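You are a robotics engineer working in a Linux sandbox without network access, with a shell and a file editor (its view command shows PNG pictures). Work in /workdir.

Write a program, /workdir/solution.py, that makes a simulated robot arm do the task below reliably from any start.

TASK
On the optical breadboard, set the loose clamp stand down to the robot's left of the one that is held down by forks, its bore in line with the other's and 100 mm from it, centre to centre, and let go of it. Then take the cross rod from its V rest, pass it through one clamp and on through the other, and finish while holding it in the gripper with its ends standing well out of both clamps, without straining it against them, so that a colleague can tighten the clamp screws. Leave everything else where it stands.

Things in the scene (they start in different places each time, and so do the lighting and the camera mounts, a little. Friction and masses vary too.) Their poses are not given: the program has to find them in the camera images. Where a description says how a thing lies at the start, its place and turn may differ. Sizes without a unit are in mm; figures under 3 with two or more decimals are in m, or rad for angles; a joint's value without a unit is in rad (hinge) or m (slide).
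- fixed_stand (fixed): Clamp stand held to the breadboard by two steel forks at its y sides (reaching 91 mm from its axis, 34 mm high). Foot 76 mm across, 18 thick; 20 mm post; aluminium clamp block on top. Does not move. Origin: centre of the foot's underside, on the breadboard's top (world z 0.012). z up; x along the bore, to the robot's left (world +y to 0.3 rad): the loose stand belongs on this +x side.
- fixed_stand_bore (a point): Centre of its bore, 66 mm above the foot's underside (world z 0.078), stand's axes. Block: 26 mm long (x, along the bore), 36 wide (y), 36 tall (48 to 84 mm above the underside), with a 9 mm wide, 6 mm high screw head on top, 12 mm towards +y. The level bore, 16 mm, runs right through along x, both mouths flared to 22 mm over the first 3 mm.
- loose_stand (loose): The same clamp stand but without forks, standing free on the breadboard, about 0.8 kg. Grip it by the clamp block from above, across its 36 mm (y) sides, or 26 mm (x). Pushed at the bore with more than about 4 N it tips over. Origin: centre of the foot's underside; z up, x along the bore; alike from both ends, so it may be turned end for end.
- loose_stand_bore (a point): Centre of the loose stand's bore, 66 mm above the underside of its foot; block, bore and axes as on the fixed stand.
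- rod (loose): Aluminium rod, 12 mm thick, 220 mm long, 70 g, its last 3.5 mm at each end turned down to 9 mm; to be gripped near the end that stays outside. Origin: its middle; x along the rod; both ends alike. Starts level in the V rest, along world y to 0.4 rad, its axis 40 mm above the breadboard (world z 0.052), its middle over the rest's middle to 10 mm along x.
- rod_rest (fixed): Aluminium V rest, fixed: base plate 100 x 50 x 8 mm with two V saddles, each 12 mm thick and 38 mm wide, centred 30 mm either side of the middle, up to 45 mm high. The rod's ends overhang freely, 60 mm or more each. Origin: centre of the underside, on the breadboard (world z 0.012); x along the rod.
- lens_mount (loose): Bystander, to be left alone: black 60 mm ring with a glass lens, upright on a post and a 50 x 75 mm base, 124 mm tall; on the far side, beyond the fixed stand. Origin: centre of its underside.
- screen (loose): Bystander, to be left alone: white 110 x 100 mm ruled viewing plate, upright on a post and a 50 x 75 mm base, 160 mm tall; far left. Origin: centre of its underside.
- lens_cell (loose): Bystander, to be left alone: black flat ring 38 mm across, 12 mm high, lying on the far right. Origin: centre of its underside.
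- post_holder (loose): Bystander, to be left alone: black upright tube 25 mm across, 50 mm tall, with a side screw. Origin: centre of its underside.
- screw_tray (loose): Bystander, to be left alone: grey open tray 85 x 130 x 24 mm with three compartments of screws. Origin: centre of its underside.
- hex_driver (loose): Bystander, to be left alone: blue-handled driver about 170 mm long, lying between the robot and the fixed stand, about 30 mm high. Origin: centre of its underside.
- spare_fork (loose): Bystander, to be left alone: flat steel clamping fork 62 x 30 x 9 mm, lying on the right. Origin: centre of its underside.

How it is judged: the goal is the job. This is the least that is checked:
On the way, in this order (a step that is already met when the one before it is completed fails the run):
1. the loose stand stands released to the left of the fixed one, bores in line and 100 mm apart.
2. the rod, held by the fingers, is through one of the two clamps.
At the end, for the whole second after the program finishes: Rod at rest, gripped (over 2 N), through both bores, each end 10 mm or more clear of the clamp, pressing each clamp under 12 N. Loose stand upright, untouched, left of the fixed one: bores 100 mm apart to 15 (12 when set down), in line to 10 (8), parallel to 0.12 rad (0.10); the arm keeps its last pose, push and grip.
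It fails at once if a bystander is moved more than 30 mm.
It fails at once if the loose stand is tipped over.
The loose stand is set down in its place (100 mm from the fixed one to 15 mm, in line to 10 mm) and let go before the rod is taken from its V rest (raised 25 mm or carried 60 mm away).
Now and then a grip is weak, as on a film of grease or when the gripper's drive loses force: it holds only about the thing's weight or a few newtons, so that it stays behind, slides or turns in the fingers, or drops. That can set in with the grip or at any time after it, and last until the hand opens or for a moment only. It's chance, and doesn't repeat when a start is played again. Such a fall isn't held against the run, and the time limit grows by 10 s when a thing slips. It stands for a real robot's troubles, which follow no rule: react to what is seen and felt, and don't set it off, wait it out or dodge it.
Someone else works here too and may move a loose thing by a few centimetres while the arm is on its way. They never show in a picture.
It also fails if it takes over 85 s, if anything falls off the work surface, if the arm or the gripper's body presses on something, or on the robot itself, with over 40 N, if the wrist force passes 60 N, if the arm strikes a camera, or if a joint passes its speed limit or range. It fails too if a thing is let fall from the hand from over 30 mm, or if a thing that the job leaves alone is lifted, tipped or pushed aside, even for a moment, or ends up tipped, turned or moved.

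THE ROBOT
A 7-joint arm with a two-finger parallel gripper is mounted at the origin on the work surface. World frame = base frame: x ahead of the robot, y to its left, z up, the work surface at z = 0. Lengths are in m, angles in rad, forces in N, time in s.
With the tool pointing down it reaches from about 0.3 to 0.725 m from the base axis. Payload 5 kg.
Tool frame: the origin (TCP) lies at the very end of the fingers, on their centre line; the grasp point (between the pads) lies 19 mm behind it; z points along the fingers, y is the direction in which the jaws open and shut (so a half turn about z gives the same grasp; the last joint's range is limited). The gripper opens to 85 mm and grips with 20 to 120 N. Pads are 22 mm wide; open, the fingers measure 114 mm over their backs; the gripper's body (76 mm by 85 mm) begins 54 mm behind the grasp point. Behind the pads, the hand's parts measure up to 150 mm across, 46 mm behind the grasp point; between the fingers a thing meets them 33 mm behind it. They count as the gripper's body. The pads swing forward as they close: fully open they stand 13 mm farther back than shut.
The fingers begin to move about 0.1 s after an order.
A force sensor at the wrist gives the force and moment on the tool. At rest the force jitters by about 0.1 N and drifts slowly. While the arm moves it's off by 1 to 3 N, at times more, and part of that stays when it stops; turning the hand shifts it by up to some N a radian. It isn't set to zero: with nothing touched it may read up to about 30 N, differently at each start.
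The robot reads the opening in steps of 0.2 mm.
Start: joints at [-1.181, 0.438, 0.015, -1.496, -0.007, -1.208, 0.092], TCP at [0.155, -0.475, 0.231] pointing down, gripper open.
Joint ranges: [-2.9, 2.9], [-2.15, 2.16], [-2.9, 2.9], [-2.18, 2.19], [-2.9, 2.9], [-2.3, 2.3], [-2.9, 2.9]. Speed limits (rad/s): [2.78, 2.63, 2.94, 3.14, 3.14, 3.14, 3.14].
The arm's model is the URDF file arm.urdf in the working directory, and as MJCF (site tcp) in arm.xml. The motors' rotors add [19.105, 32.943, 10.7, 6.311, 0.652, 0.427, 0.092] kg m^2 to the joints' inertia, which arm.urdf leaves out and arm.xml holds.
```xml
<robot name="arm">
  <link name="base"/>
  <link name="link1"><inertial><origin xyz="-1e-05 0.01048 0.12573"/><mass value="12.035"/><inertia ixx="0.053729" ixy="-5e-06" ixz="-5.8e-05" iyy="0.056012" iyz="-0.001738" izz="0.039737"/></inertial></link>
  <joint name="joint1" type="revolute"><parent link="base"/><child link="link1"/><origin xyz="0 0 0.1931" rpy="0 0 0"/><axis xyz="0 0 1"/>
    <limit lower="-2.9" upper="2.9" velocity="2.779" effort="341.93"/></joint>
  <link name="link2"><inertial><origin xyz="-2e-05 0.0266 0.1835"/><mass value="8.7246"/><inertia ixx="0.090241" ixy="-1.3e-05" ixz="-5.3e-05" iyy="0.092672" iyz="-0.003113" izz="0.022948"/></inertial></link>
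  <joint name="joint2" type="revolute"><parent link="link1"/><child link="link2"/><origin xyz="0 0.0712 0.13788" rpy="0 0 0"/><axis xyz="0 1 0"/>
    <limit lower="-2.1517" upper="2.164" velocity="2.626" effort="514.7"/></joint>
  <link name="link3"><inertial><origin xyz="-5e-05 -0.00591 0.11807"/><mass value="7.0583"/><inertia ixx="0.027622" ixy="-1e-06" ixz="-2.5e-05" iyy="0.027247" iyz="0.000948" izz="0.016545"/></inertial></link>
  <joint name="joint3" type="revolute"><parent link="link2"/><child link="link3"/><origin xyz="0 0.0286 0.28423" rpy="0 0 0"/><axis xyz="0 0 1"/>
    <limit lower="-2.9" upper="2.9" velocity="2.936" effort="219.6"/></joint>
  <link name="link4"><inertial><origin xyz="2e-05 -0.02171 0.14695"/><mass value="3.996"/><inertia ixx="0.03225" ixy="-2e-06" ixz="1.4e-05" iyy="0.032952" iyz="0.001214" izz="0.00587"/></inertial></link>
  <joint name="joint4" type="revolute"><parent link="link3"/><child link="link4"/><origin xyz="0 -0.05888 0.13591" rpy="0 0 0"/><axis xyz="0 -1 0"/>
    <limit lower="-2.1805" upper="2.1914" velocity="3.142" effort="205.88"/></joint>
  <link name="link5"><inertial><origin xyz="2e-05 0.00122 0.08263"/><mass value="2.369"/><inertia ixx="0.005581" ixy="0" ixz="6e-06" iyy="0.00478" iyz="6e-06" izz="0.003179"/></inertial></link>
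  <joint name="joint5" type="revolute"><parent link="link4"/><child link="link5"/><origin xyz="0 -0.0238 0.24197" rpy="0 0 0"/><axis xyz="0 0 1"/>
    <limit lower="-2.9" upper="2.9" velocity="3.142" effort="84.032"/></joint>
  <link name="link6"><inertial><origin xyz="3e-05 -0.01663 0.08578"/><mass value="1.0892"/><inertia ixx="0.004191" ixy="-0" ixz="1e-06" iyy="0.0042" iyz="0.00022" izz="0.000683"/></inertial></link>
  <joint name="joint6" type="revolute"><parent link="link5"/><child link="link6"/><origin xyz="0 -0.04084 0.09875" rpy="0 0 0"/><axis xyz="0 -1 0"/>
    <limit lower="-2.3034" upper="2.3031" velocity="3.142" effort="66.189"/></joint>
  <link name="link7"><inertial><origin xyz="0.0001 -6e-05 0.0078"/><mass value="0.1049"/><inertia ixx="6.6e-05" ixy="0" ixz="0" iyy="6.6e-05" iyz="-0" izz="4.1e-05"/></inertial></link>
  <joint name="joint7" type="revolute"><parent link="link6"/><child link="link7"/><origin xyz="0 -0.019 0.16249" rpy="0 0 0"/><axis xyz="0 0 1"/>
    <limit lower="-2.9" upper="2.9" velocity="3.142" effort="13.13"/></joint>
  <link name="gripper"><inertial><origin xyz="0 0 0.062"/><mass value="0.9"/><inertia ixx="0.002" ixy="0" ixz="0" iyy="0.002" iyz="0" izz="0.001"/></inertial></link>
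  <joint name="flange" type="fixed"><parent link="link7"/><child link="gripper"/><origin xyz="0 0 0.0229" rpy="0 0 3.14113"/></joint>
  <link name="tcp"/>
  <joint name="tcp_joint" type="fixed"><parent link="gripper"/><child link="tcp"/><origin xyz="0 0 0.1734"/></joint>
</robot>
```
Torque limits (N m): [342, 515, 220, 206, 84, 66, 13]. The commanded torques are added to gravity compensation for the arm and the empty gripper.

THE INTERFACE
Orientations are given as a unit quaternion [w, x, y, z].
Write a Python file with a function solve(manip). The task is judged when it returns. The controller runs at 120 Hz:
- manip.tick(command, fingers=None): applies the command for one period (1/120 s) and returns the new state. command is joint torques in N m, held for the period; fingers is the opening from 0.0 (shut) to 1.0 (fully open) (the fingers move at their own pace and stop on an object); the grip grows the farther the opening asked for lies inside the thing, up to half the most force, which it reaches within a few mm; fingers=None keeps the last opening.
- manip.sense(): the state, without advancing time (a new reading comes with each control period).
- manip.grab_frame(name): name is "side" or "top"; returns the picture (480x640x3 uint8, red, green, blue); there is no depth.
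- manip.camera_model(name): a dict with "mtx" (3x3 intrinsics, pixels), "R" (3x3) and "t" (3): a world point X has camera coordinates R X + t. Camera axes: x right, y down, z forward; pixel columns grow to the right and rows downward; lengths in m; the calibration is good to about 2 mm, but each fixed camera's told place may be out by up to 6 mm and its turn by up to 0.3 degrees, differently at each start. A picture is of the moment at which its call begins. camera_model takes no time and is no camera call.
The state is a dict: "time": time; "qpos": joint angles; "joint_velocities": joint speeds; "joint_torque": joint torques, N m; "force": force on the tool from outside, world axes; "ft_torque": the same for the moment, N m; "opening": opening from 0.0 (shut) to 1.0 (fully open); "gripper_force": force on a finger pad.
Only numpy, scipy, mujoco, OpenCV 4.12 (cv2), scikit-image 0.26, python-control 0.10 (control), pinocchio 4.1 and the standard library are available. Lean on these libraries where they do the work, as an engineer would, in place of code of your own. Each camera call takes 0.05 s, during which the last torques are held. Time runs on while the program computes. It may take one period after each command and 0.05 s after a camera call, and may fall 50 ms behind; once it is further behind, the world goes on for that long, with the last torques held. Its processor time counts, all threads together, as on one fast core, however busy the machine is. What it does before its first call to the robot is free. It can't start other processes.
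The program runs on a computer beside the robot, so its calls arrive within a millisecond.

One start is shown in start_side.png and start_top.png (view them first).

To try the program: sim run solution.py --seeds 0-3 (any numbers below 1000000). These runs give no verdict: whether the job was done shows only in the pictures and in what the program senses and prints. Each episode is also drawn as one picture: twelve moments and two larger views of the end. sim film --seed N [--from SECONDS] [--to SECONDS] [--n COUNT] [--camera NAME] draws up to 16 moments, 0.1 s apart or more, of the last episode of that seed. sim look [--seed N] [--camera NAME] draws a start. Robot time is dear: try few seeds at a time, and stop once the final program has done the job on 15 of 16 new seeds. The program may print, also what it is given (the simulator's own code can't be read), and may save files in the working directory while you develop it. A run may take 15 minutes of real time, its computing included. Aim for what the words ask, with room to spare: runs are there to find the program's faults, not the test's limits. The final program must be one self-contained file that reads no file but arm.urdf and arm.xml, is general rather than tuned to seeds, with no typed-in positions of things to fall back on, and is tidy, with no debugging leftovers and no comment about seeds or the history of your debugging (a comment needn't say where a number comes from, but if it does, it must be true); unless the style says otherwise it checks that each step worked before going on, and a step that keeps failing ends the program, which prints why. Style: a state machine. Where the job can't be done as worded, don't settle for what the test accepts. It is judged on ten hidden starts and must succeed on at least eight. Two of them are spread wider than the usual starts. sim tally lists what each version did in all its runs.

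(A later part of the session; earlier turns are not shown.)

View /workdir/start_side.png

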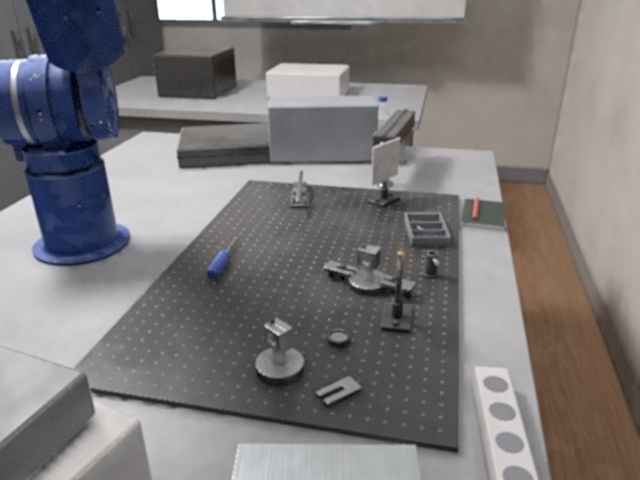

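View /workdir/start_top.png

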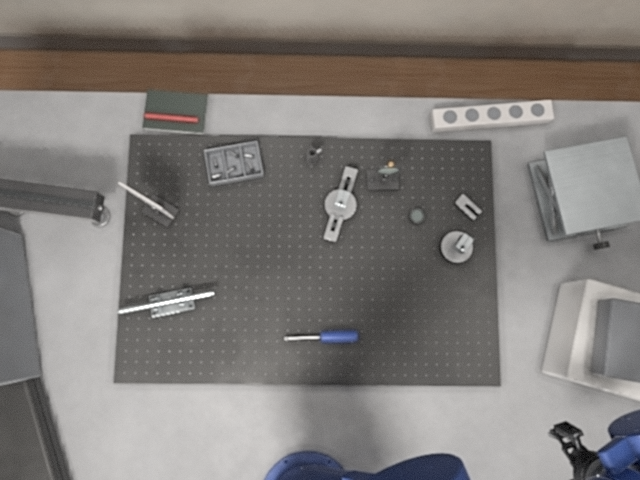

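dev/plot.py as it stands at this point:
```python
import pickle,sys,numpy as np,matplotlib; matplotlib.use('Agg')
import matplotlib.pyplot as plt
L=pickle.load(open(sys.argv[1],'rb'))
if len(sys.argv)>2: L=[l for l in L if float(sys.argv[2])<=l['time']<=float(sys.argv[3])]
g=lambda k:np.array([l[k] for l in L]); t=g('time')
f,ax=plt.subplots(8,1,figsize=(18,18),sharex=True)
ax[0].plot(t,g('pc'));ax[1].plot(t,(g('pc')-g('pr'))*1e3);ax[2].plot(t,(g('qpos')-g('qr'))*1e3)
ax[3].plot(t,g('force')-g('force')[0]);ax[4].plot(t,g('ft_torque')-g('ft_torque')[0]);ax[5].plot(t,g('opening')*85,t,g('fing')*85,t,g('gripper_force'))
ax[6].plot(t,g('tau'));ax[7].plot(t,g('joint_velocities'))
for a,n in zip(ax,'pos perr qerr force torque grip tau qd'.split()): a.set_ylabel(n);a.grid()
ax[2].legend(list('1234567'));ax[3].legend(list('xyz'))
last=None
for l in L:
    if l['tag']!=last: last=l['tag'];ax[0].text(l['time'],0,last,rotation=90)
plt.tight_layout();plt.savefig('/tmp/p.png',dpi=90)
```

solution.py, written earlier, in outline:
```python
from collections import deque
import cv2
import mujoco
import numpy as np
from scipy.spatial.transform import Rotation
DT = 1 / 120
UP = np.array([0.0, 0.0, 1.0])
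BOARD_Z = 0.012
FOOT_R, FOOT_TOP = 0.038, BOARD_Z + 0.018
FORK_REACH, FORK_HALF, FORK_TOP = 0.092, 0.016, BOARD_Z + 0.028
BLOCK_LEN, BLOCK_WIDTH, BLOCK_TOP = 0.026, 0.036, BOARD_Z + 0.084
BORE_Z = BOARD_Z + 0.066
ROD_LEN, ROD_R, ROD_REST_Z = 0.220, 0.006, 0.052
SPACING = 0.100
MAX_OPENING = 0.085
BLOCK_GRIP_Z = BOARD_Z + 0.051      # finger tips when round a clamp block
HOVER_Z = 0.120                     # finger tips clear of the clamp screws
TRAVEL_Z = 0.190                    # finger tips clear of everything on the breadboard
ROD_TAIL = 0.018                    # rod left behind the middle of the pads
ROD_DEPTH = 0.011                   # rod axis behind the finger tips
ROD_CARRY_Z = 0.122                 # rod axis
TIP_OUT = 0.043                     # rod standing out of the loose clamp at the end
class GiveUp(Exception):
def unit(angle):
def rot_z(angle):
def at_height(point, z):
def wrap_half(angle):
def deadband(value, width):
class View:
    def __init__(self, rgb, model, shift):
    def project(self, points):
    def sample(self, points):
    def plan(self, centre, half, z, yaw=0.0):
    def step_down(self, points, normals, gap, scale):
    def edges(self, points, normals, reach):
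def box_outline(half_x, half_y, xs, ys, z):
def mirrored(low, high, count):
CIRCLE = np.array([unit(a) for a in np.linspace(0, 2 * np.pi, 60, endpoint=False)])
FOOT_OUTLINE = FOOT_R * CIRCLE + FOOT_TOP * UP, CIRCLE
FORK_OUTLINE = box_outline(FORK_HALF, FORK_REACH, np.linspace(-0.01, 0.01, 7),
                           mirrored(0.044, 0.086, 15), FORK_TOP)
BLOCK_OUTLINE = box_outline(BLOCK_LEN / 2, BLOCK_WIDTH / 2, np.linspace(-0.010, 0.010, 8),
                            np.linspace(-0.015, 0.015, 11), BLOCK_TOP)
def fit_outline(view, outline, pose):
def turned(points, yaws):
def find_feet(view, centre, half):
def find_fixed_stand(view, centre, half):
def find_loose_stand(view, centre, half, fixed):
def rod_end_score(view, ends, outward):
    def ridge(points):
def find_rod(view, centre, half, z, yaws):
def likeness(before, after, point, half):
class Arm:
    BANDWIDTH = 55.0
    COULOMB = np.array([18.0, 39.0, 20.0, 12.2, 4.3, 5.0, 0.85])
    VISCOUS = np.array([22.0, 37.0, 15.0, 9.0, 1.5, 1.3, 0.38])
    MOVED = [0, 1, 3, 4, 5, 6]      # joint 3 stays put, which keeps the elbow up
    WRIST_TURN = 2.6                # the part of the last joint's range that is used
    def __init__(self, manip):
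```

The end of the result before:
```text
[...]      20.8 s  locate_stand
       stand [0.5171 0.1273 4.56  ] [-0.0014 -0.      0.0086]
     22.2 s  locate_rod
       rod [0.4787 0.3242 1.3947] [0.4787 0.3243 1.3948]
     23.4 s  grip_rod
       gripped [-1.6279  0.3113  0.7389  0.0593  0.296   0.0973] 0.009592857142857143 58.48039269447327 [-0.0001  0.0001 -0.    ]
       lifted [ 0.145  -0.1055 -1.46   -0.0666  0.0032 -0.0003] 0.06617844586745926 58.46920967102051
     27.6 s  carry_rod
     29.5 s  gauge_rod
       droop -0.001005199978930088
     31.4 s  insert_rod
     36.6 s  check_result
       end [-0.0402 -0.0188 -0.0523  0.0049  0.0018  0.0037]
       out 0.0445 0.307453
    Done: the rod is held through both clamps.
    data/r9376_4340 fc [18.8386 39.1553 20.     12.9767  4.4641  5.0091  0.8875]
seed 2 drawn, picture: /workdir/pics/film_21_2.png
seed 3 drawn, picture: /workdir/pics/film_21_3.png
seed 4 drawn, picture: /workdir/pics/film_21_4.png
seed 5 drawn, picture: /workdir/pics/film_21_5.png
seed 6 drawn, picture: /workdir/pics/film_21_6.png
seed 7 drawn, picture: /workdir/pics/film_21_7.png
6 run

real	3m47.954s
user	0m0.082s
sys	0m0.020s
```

```bash
cd /workdir; python - <<'E'
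import pickle,numpy as np,glob
np.set_printoptions(precision=3,suppress=True,linewidth=200)
for f in sorted(glob.glob('data/r*.pkl')):
    A=pickle.load(open(f,'rb'))
    V=np.abs([l['joint_velocities'] for l in A])/[2.78,2.63,2.94,3.14,3.14,3.14,3.14]
    k,j=np.unravel_index(V.argmax(),V.shape);print(f,'vmax',V.max().round(2),j,A[k]['time'],A[k]['tag'],A[k]['qpos'])
    fixed=pickle.load(open(f[:-3]+'fr','rb'))[3];al=np.array([np.cos(fixed[2]),np.sin(fixed[2]),0]);ac=np.cross([0,0,1],al);B=np.array([al,ac,[0,0,1]])
    L=[l for l in A if l['tag']=='insert_rod']
    W=np.array([np.r_[l['force'],l['ft_torque']]-l['zero'] for l in L])
    for k in np.where(np.abs(W[:,3:]).max(1)>0.1)[0]:
        s=(L[k]['pc'][:2]-fixed[:2])@al[:2]+.202
        if k>100 and s<.15: print('  ',L[k]['time'],round(s*1e3,1),B@W[k,:3],B@W[k,3:])
E
python dev/plot.py data/r3231_5117.pkl 11 24
```

View /tmp/p.png

```text
data/r1107_4202.pkl vmax 0.73 6 5.0833 touch_fixed_stand [ 0.051  0.679  0.015 -1.444 -0.011 -1.019 -0.986]
   31.35 -9.5 [-1.549  0.046  0.117] [ 0.006  0.314 -0.044]
   31.3583 -9.3 [-3.944 -0.08   0.356] [-0.007  0.738 -0.108]
data/r1232_4048.pkl vmax 0.73 6 5.5167 touch_fixed_stand [-0.105  0.909  0.015 -0.989 -0.013 -1.244  0.786]
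data/r1348_3812.pkl vmax 0.73 6 5.6167 touch_fixed_stand [ 0.078  0.716  0.015 -1.373 -0.011 -1.054  1.138]
   32.5333 -8.2 [-0.689  0.382 -0.281] [ 0.003  0.211 -0.004]
   32.5417 -7.9 [-5.314  0.041  0.299] [-0.025  0.919  0.007]
   32.55 -7.6 [-3.782  0.064  0.682] [-0.007  0.312  0.009]
   32.5667 -6.9 [2.753 0.37  0.032] [ 0.042 -0.255  0.001]
   32.575 -6.8 [ 5.066 -0.542 -0.353] [-0.053 -0.407 -0.013]
data/r1657_4306.pkl vmax 0.73 6 5.425 touch_fixed_stand [ 0.114  0.638  0.015 -1.521 -0.011 -0.983 -0.388]
   32.275 -8.1 [-1.362 -0.111  0.248] [-0.007  0.337 -0.   ]
   32.2833 -7.8 [-1.479 -0.301  0.248] [-0.011  0.143 -0.   ]
data/r3231_5117.pkl vmax 0.99 6 24.0667 carry_stand [-0.145  0.372  0.015 -1.808 -0.007 -0.961  0.706]
   39.2667 -7.1 [-0.517 -0.332 -0.341] [0.006 0.324 0.004]
   39.275 -6.9 [-4.611 -0.12  -0.106] [0.016 0.935 0.015]
   39.2833 -6.6 [-3.664 -0.889  0.558] [-0.027  0.356  0.014]
   41.775 93.2 [-0.863  0.328 -0.442] [ 0.018  0.169 -0.011]
data/r744_4049.pkl vmax 0.73 6 5.825 touch_fixed_stand [ 0.379  0.56   0.015 -1.665 -0.01  -0.916  1.337]
   32.5667 89.5 [-1.896 -0.414  0.293] [-0.037  0.372 -0.037]
   32.575 89.8 [-2.837 -0.078  0.45 ] [ 0.007  0.487 -0.001]
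data/r9208_4293.pkl vmax 0.73 6 5.2333 touch_fixed_stand [-0.092  0.69   0.015 -1.422 -0.011 -1.03   1.024]
data/r9376_4340.pkl vmax 0.73 6 5.5417 touch_fixed_stand [ 0.135  0.569  0.015 -1.65  -0.01  -0.923 -0.489]
   32.4833 -9.1 [-0.91  -0.191 -0.101] [-0.006  0.269  0.009]
   34.9417 89.2 [-1.748  0.029 -0.171] [-0.02   0.291  0.001]
   34.95 89.5 [-1.58   0.042 -0.17 ] [-0.013  0.106 -0.028]
```

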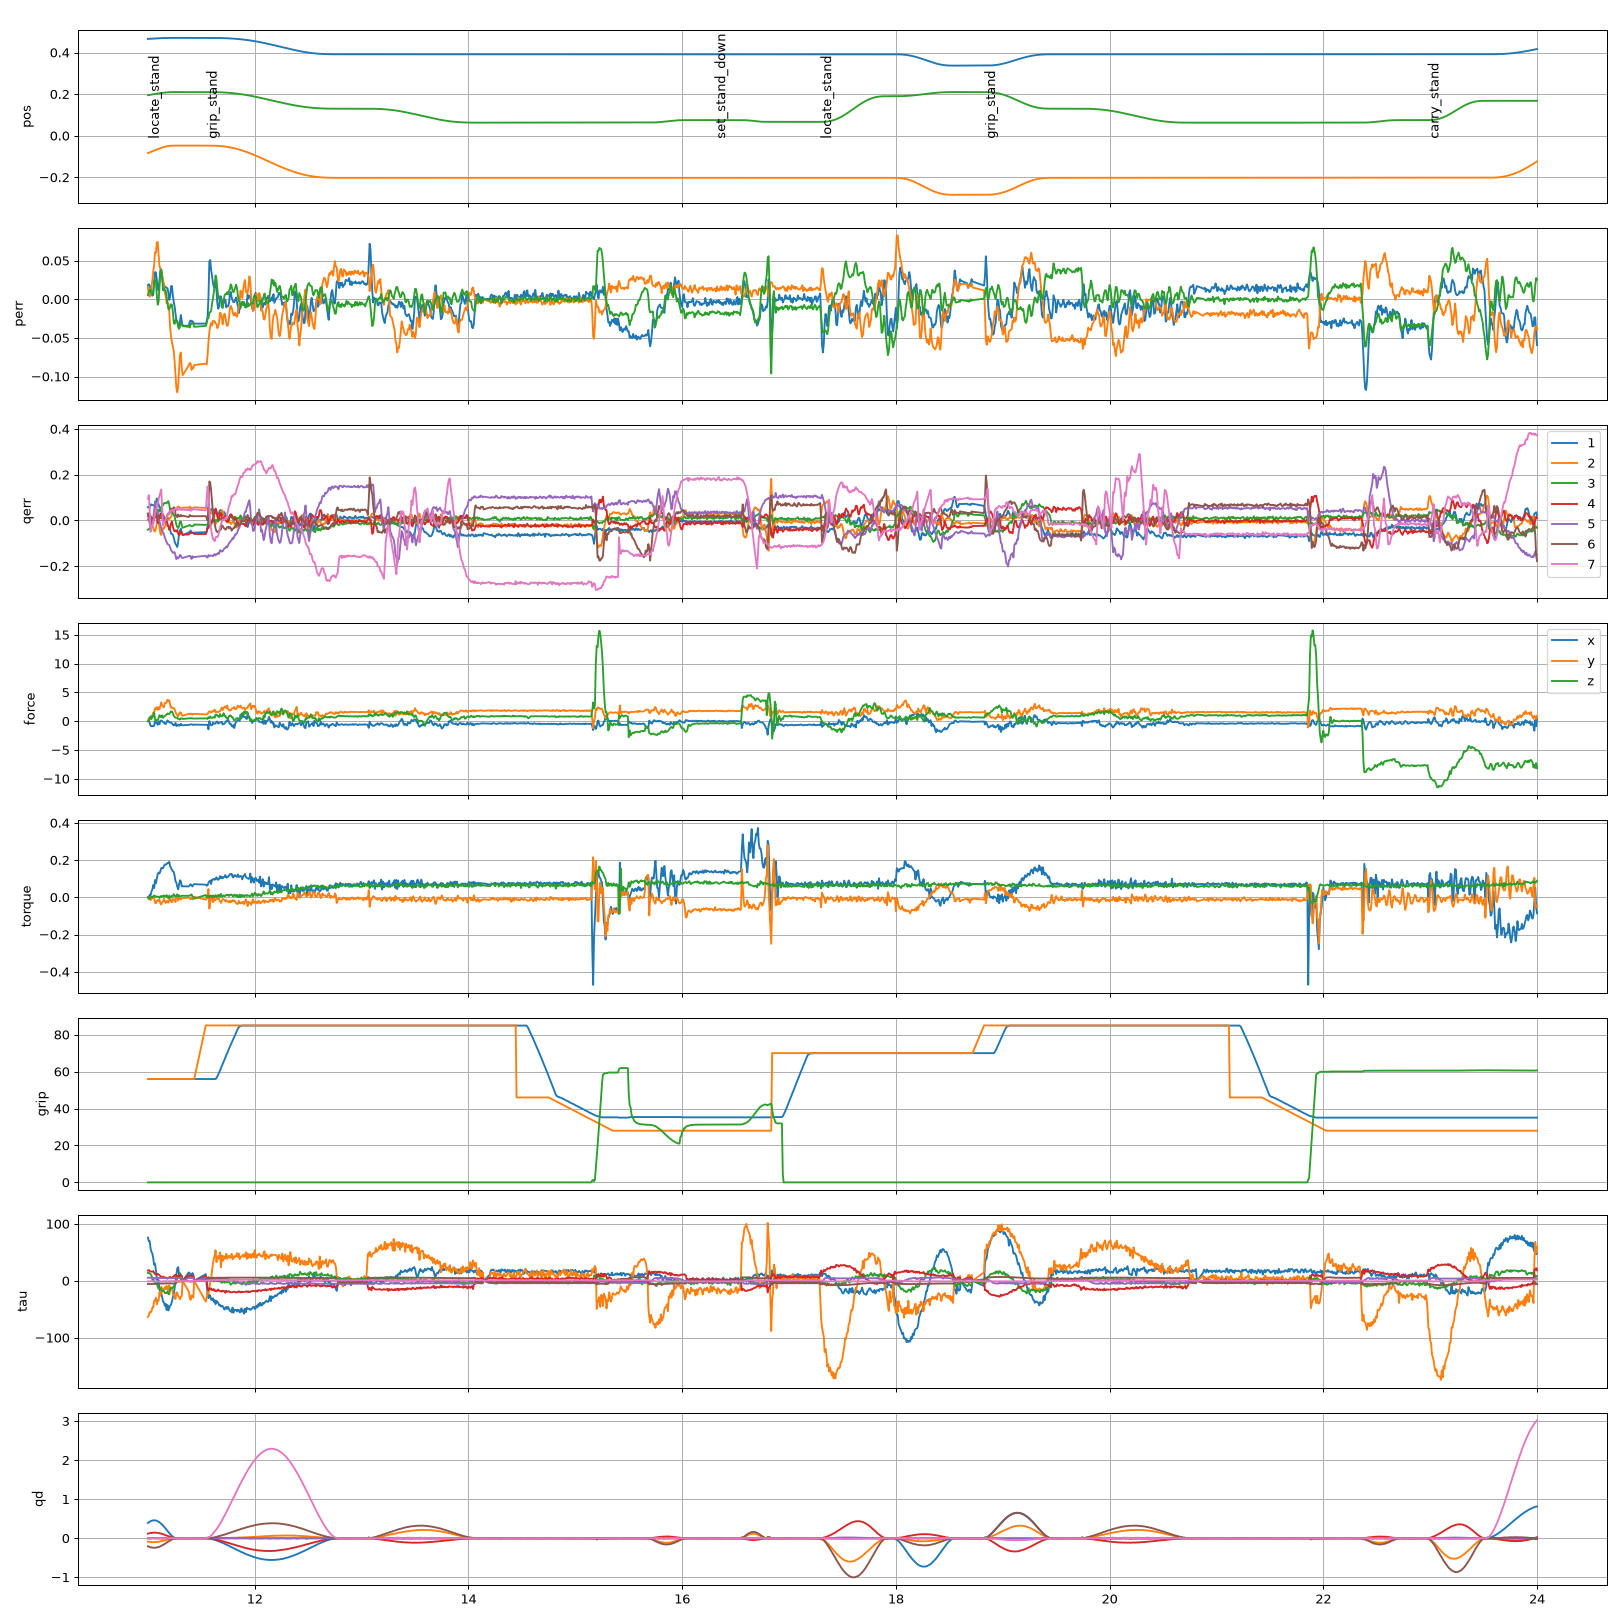

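```bash
cd /workdir; cat > dev/occ.py <<'E'
import sys,pickle,glob; sys.path.insert(0,'/workdir')
from solution import *
class M:
    def sense(s): return dict(qpos=np.array([-1.181,0.438,0.015,-1.496,-0.007,-1.208,0.092]),force=np.zeros(3),ft_torque=np.zeros(3))
a=Arm(M());T=[]
for f in sorted(glob.glob('data/r*.fr'))[:8]:
    fr,cams,shift,fixed=pickle.load(open(f,'rb'))
    t,n,im,q,pose=[x for x in fr if x[1]=='top'][-1]
    v=View(im.astype('f4'),cams['top'],shift);im=im.copy()
    tcp=a.kinematics(q)[0];chain=np.r_[a.data.xpos[2:8],[tcp]];radii=[0.12,0.11,0.11,0.075,0.09,0.075,0.05]
    for c,r in zip(chain,radii):
        z=(v.matrix@np.r_[c,1])[2];cv2.circle(im,tuple(v.project(c).astype(int).tolist()),int(529*r/z),(255,255,0),1)
    for d in(.113,.156):
        p=v.project(at_height(fixed,BORE_Z)+d*unit(fixed[2]));cv2.circle(im,tuple(p.astype(int).tolist()),1,(255,0,0),-1)
    T.append(im[60:480,90:520,::-1])
cv2.imwrite('/tmp/a.png',np.vstack([np.hstack(T[:4]),np.hstack(T[4:])]))
T=[]
for i in range(12):
    d=np.load(f'data/s{i}.npz')
    rgb=d['top'].astype('f4').mean(0)
    v=View(rgb,dict(mtx=d['top_mtx'],R=d['top_R'],t=d['top_t']),np.zeros(3))
    v.grey=np.log(rgb@np.float32([.2,.3,.5])+10)
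    im,W=v.plan((.5,0),(.32,.58),.02)
    sm=cv2.medianBlur(im,5)
    busy=(cv2.morphologyEx(sm,cv2.MORPH_GRADIENT,np.ones((4,4)))>0.16)
    o=cv2.cvtColor((np.exp(im)-10).clip(0,255).astype('u1'),cv2.COLOR_GRAY2BGR);o[busy,2]=255
    T.append(o[::-1,::-1])
cv2.imwrite('/tmp/b.png',np.vstack([np.hstack(T[i:i+3]) for i in range(0,12,3)]))
E
python dev/occ.py
```

View /tmp/a.png

View /tmp/b.png

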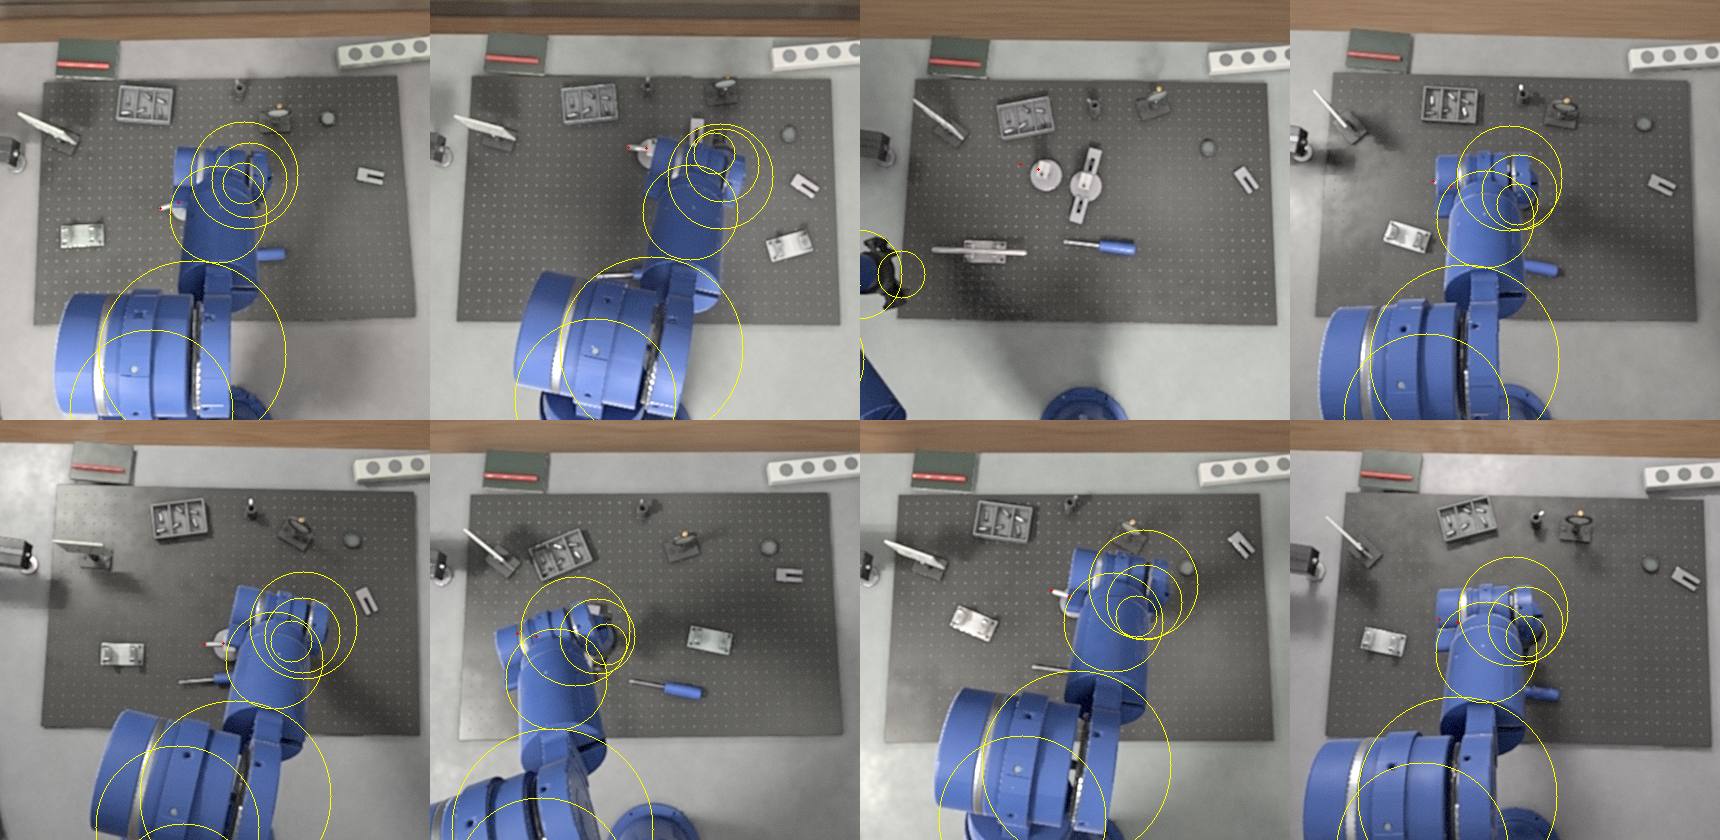

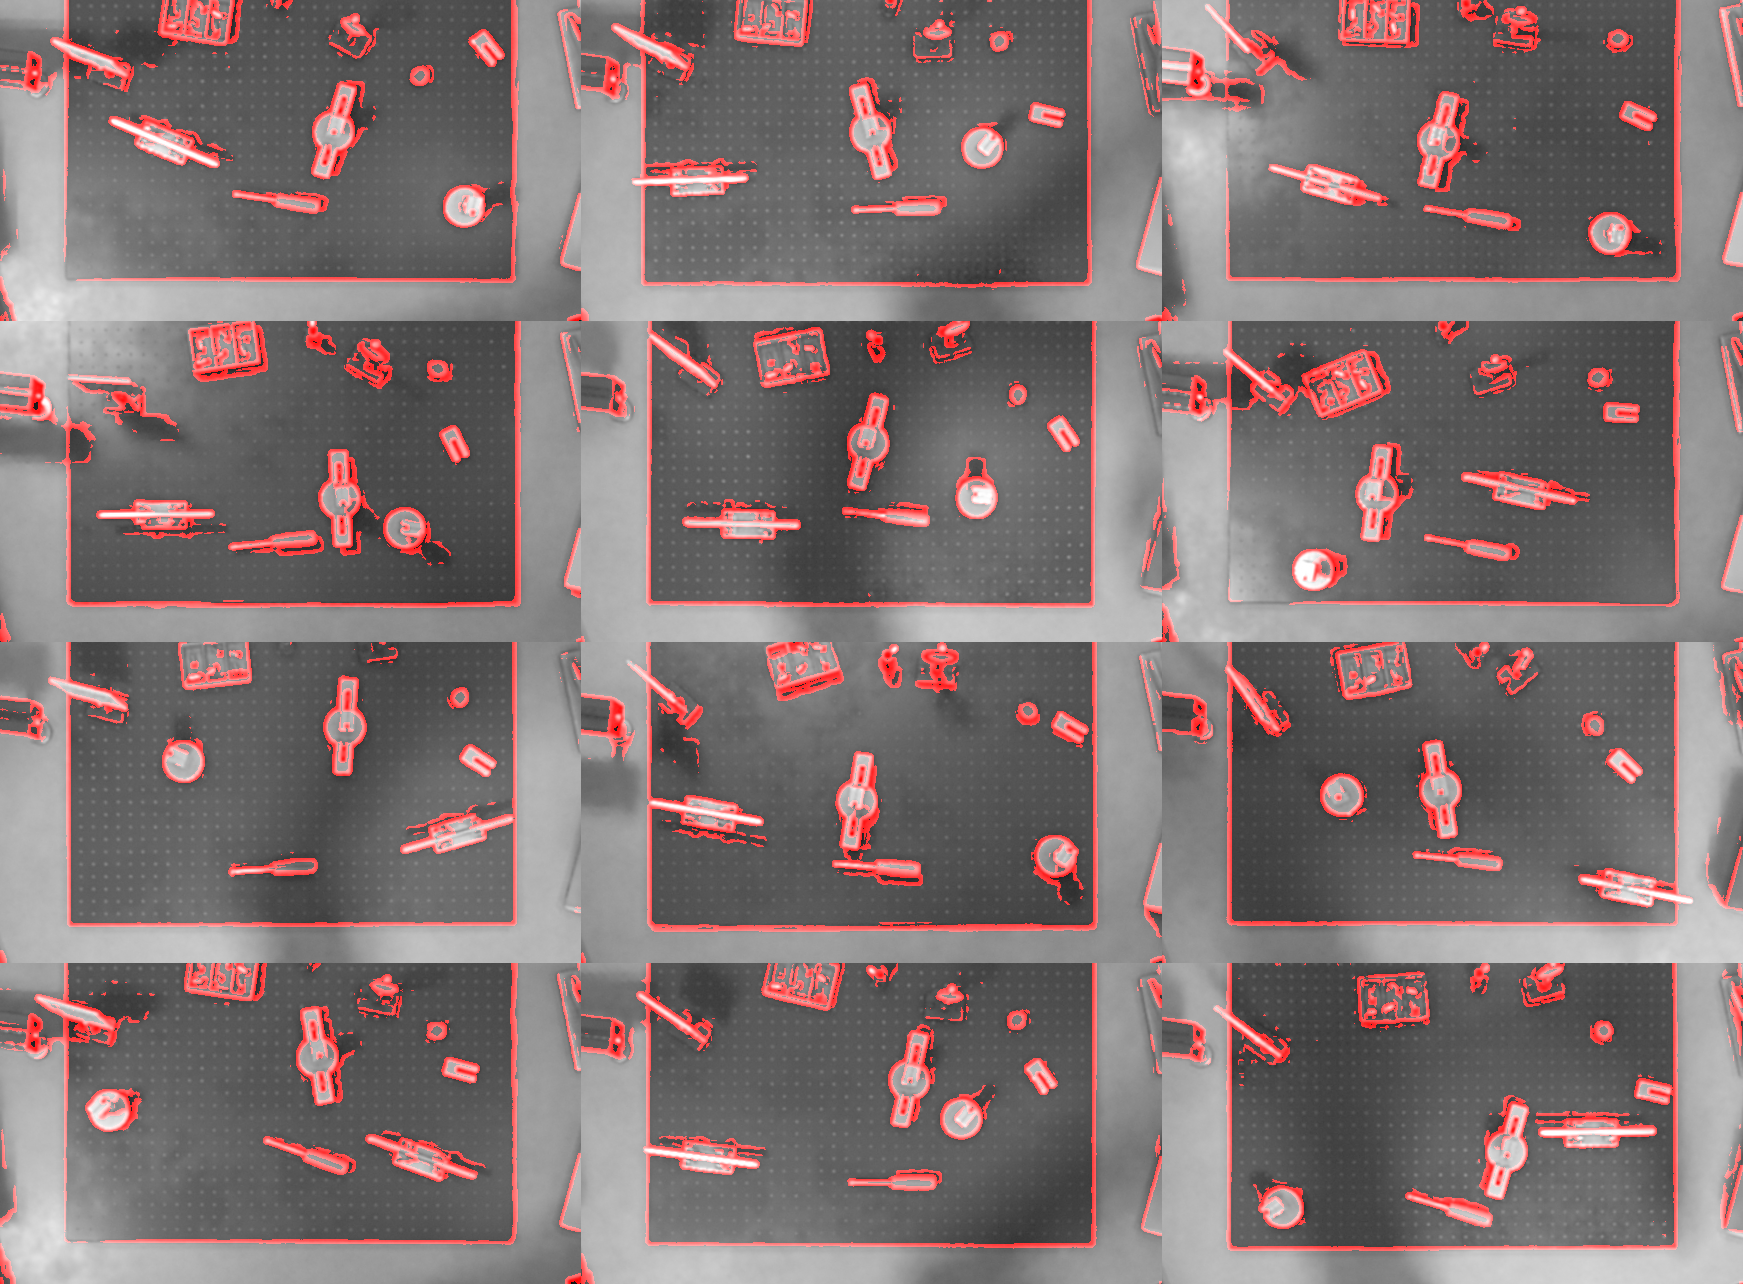

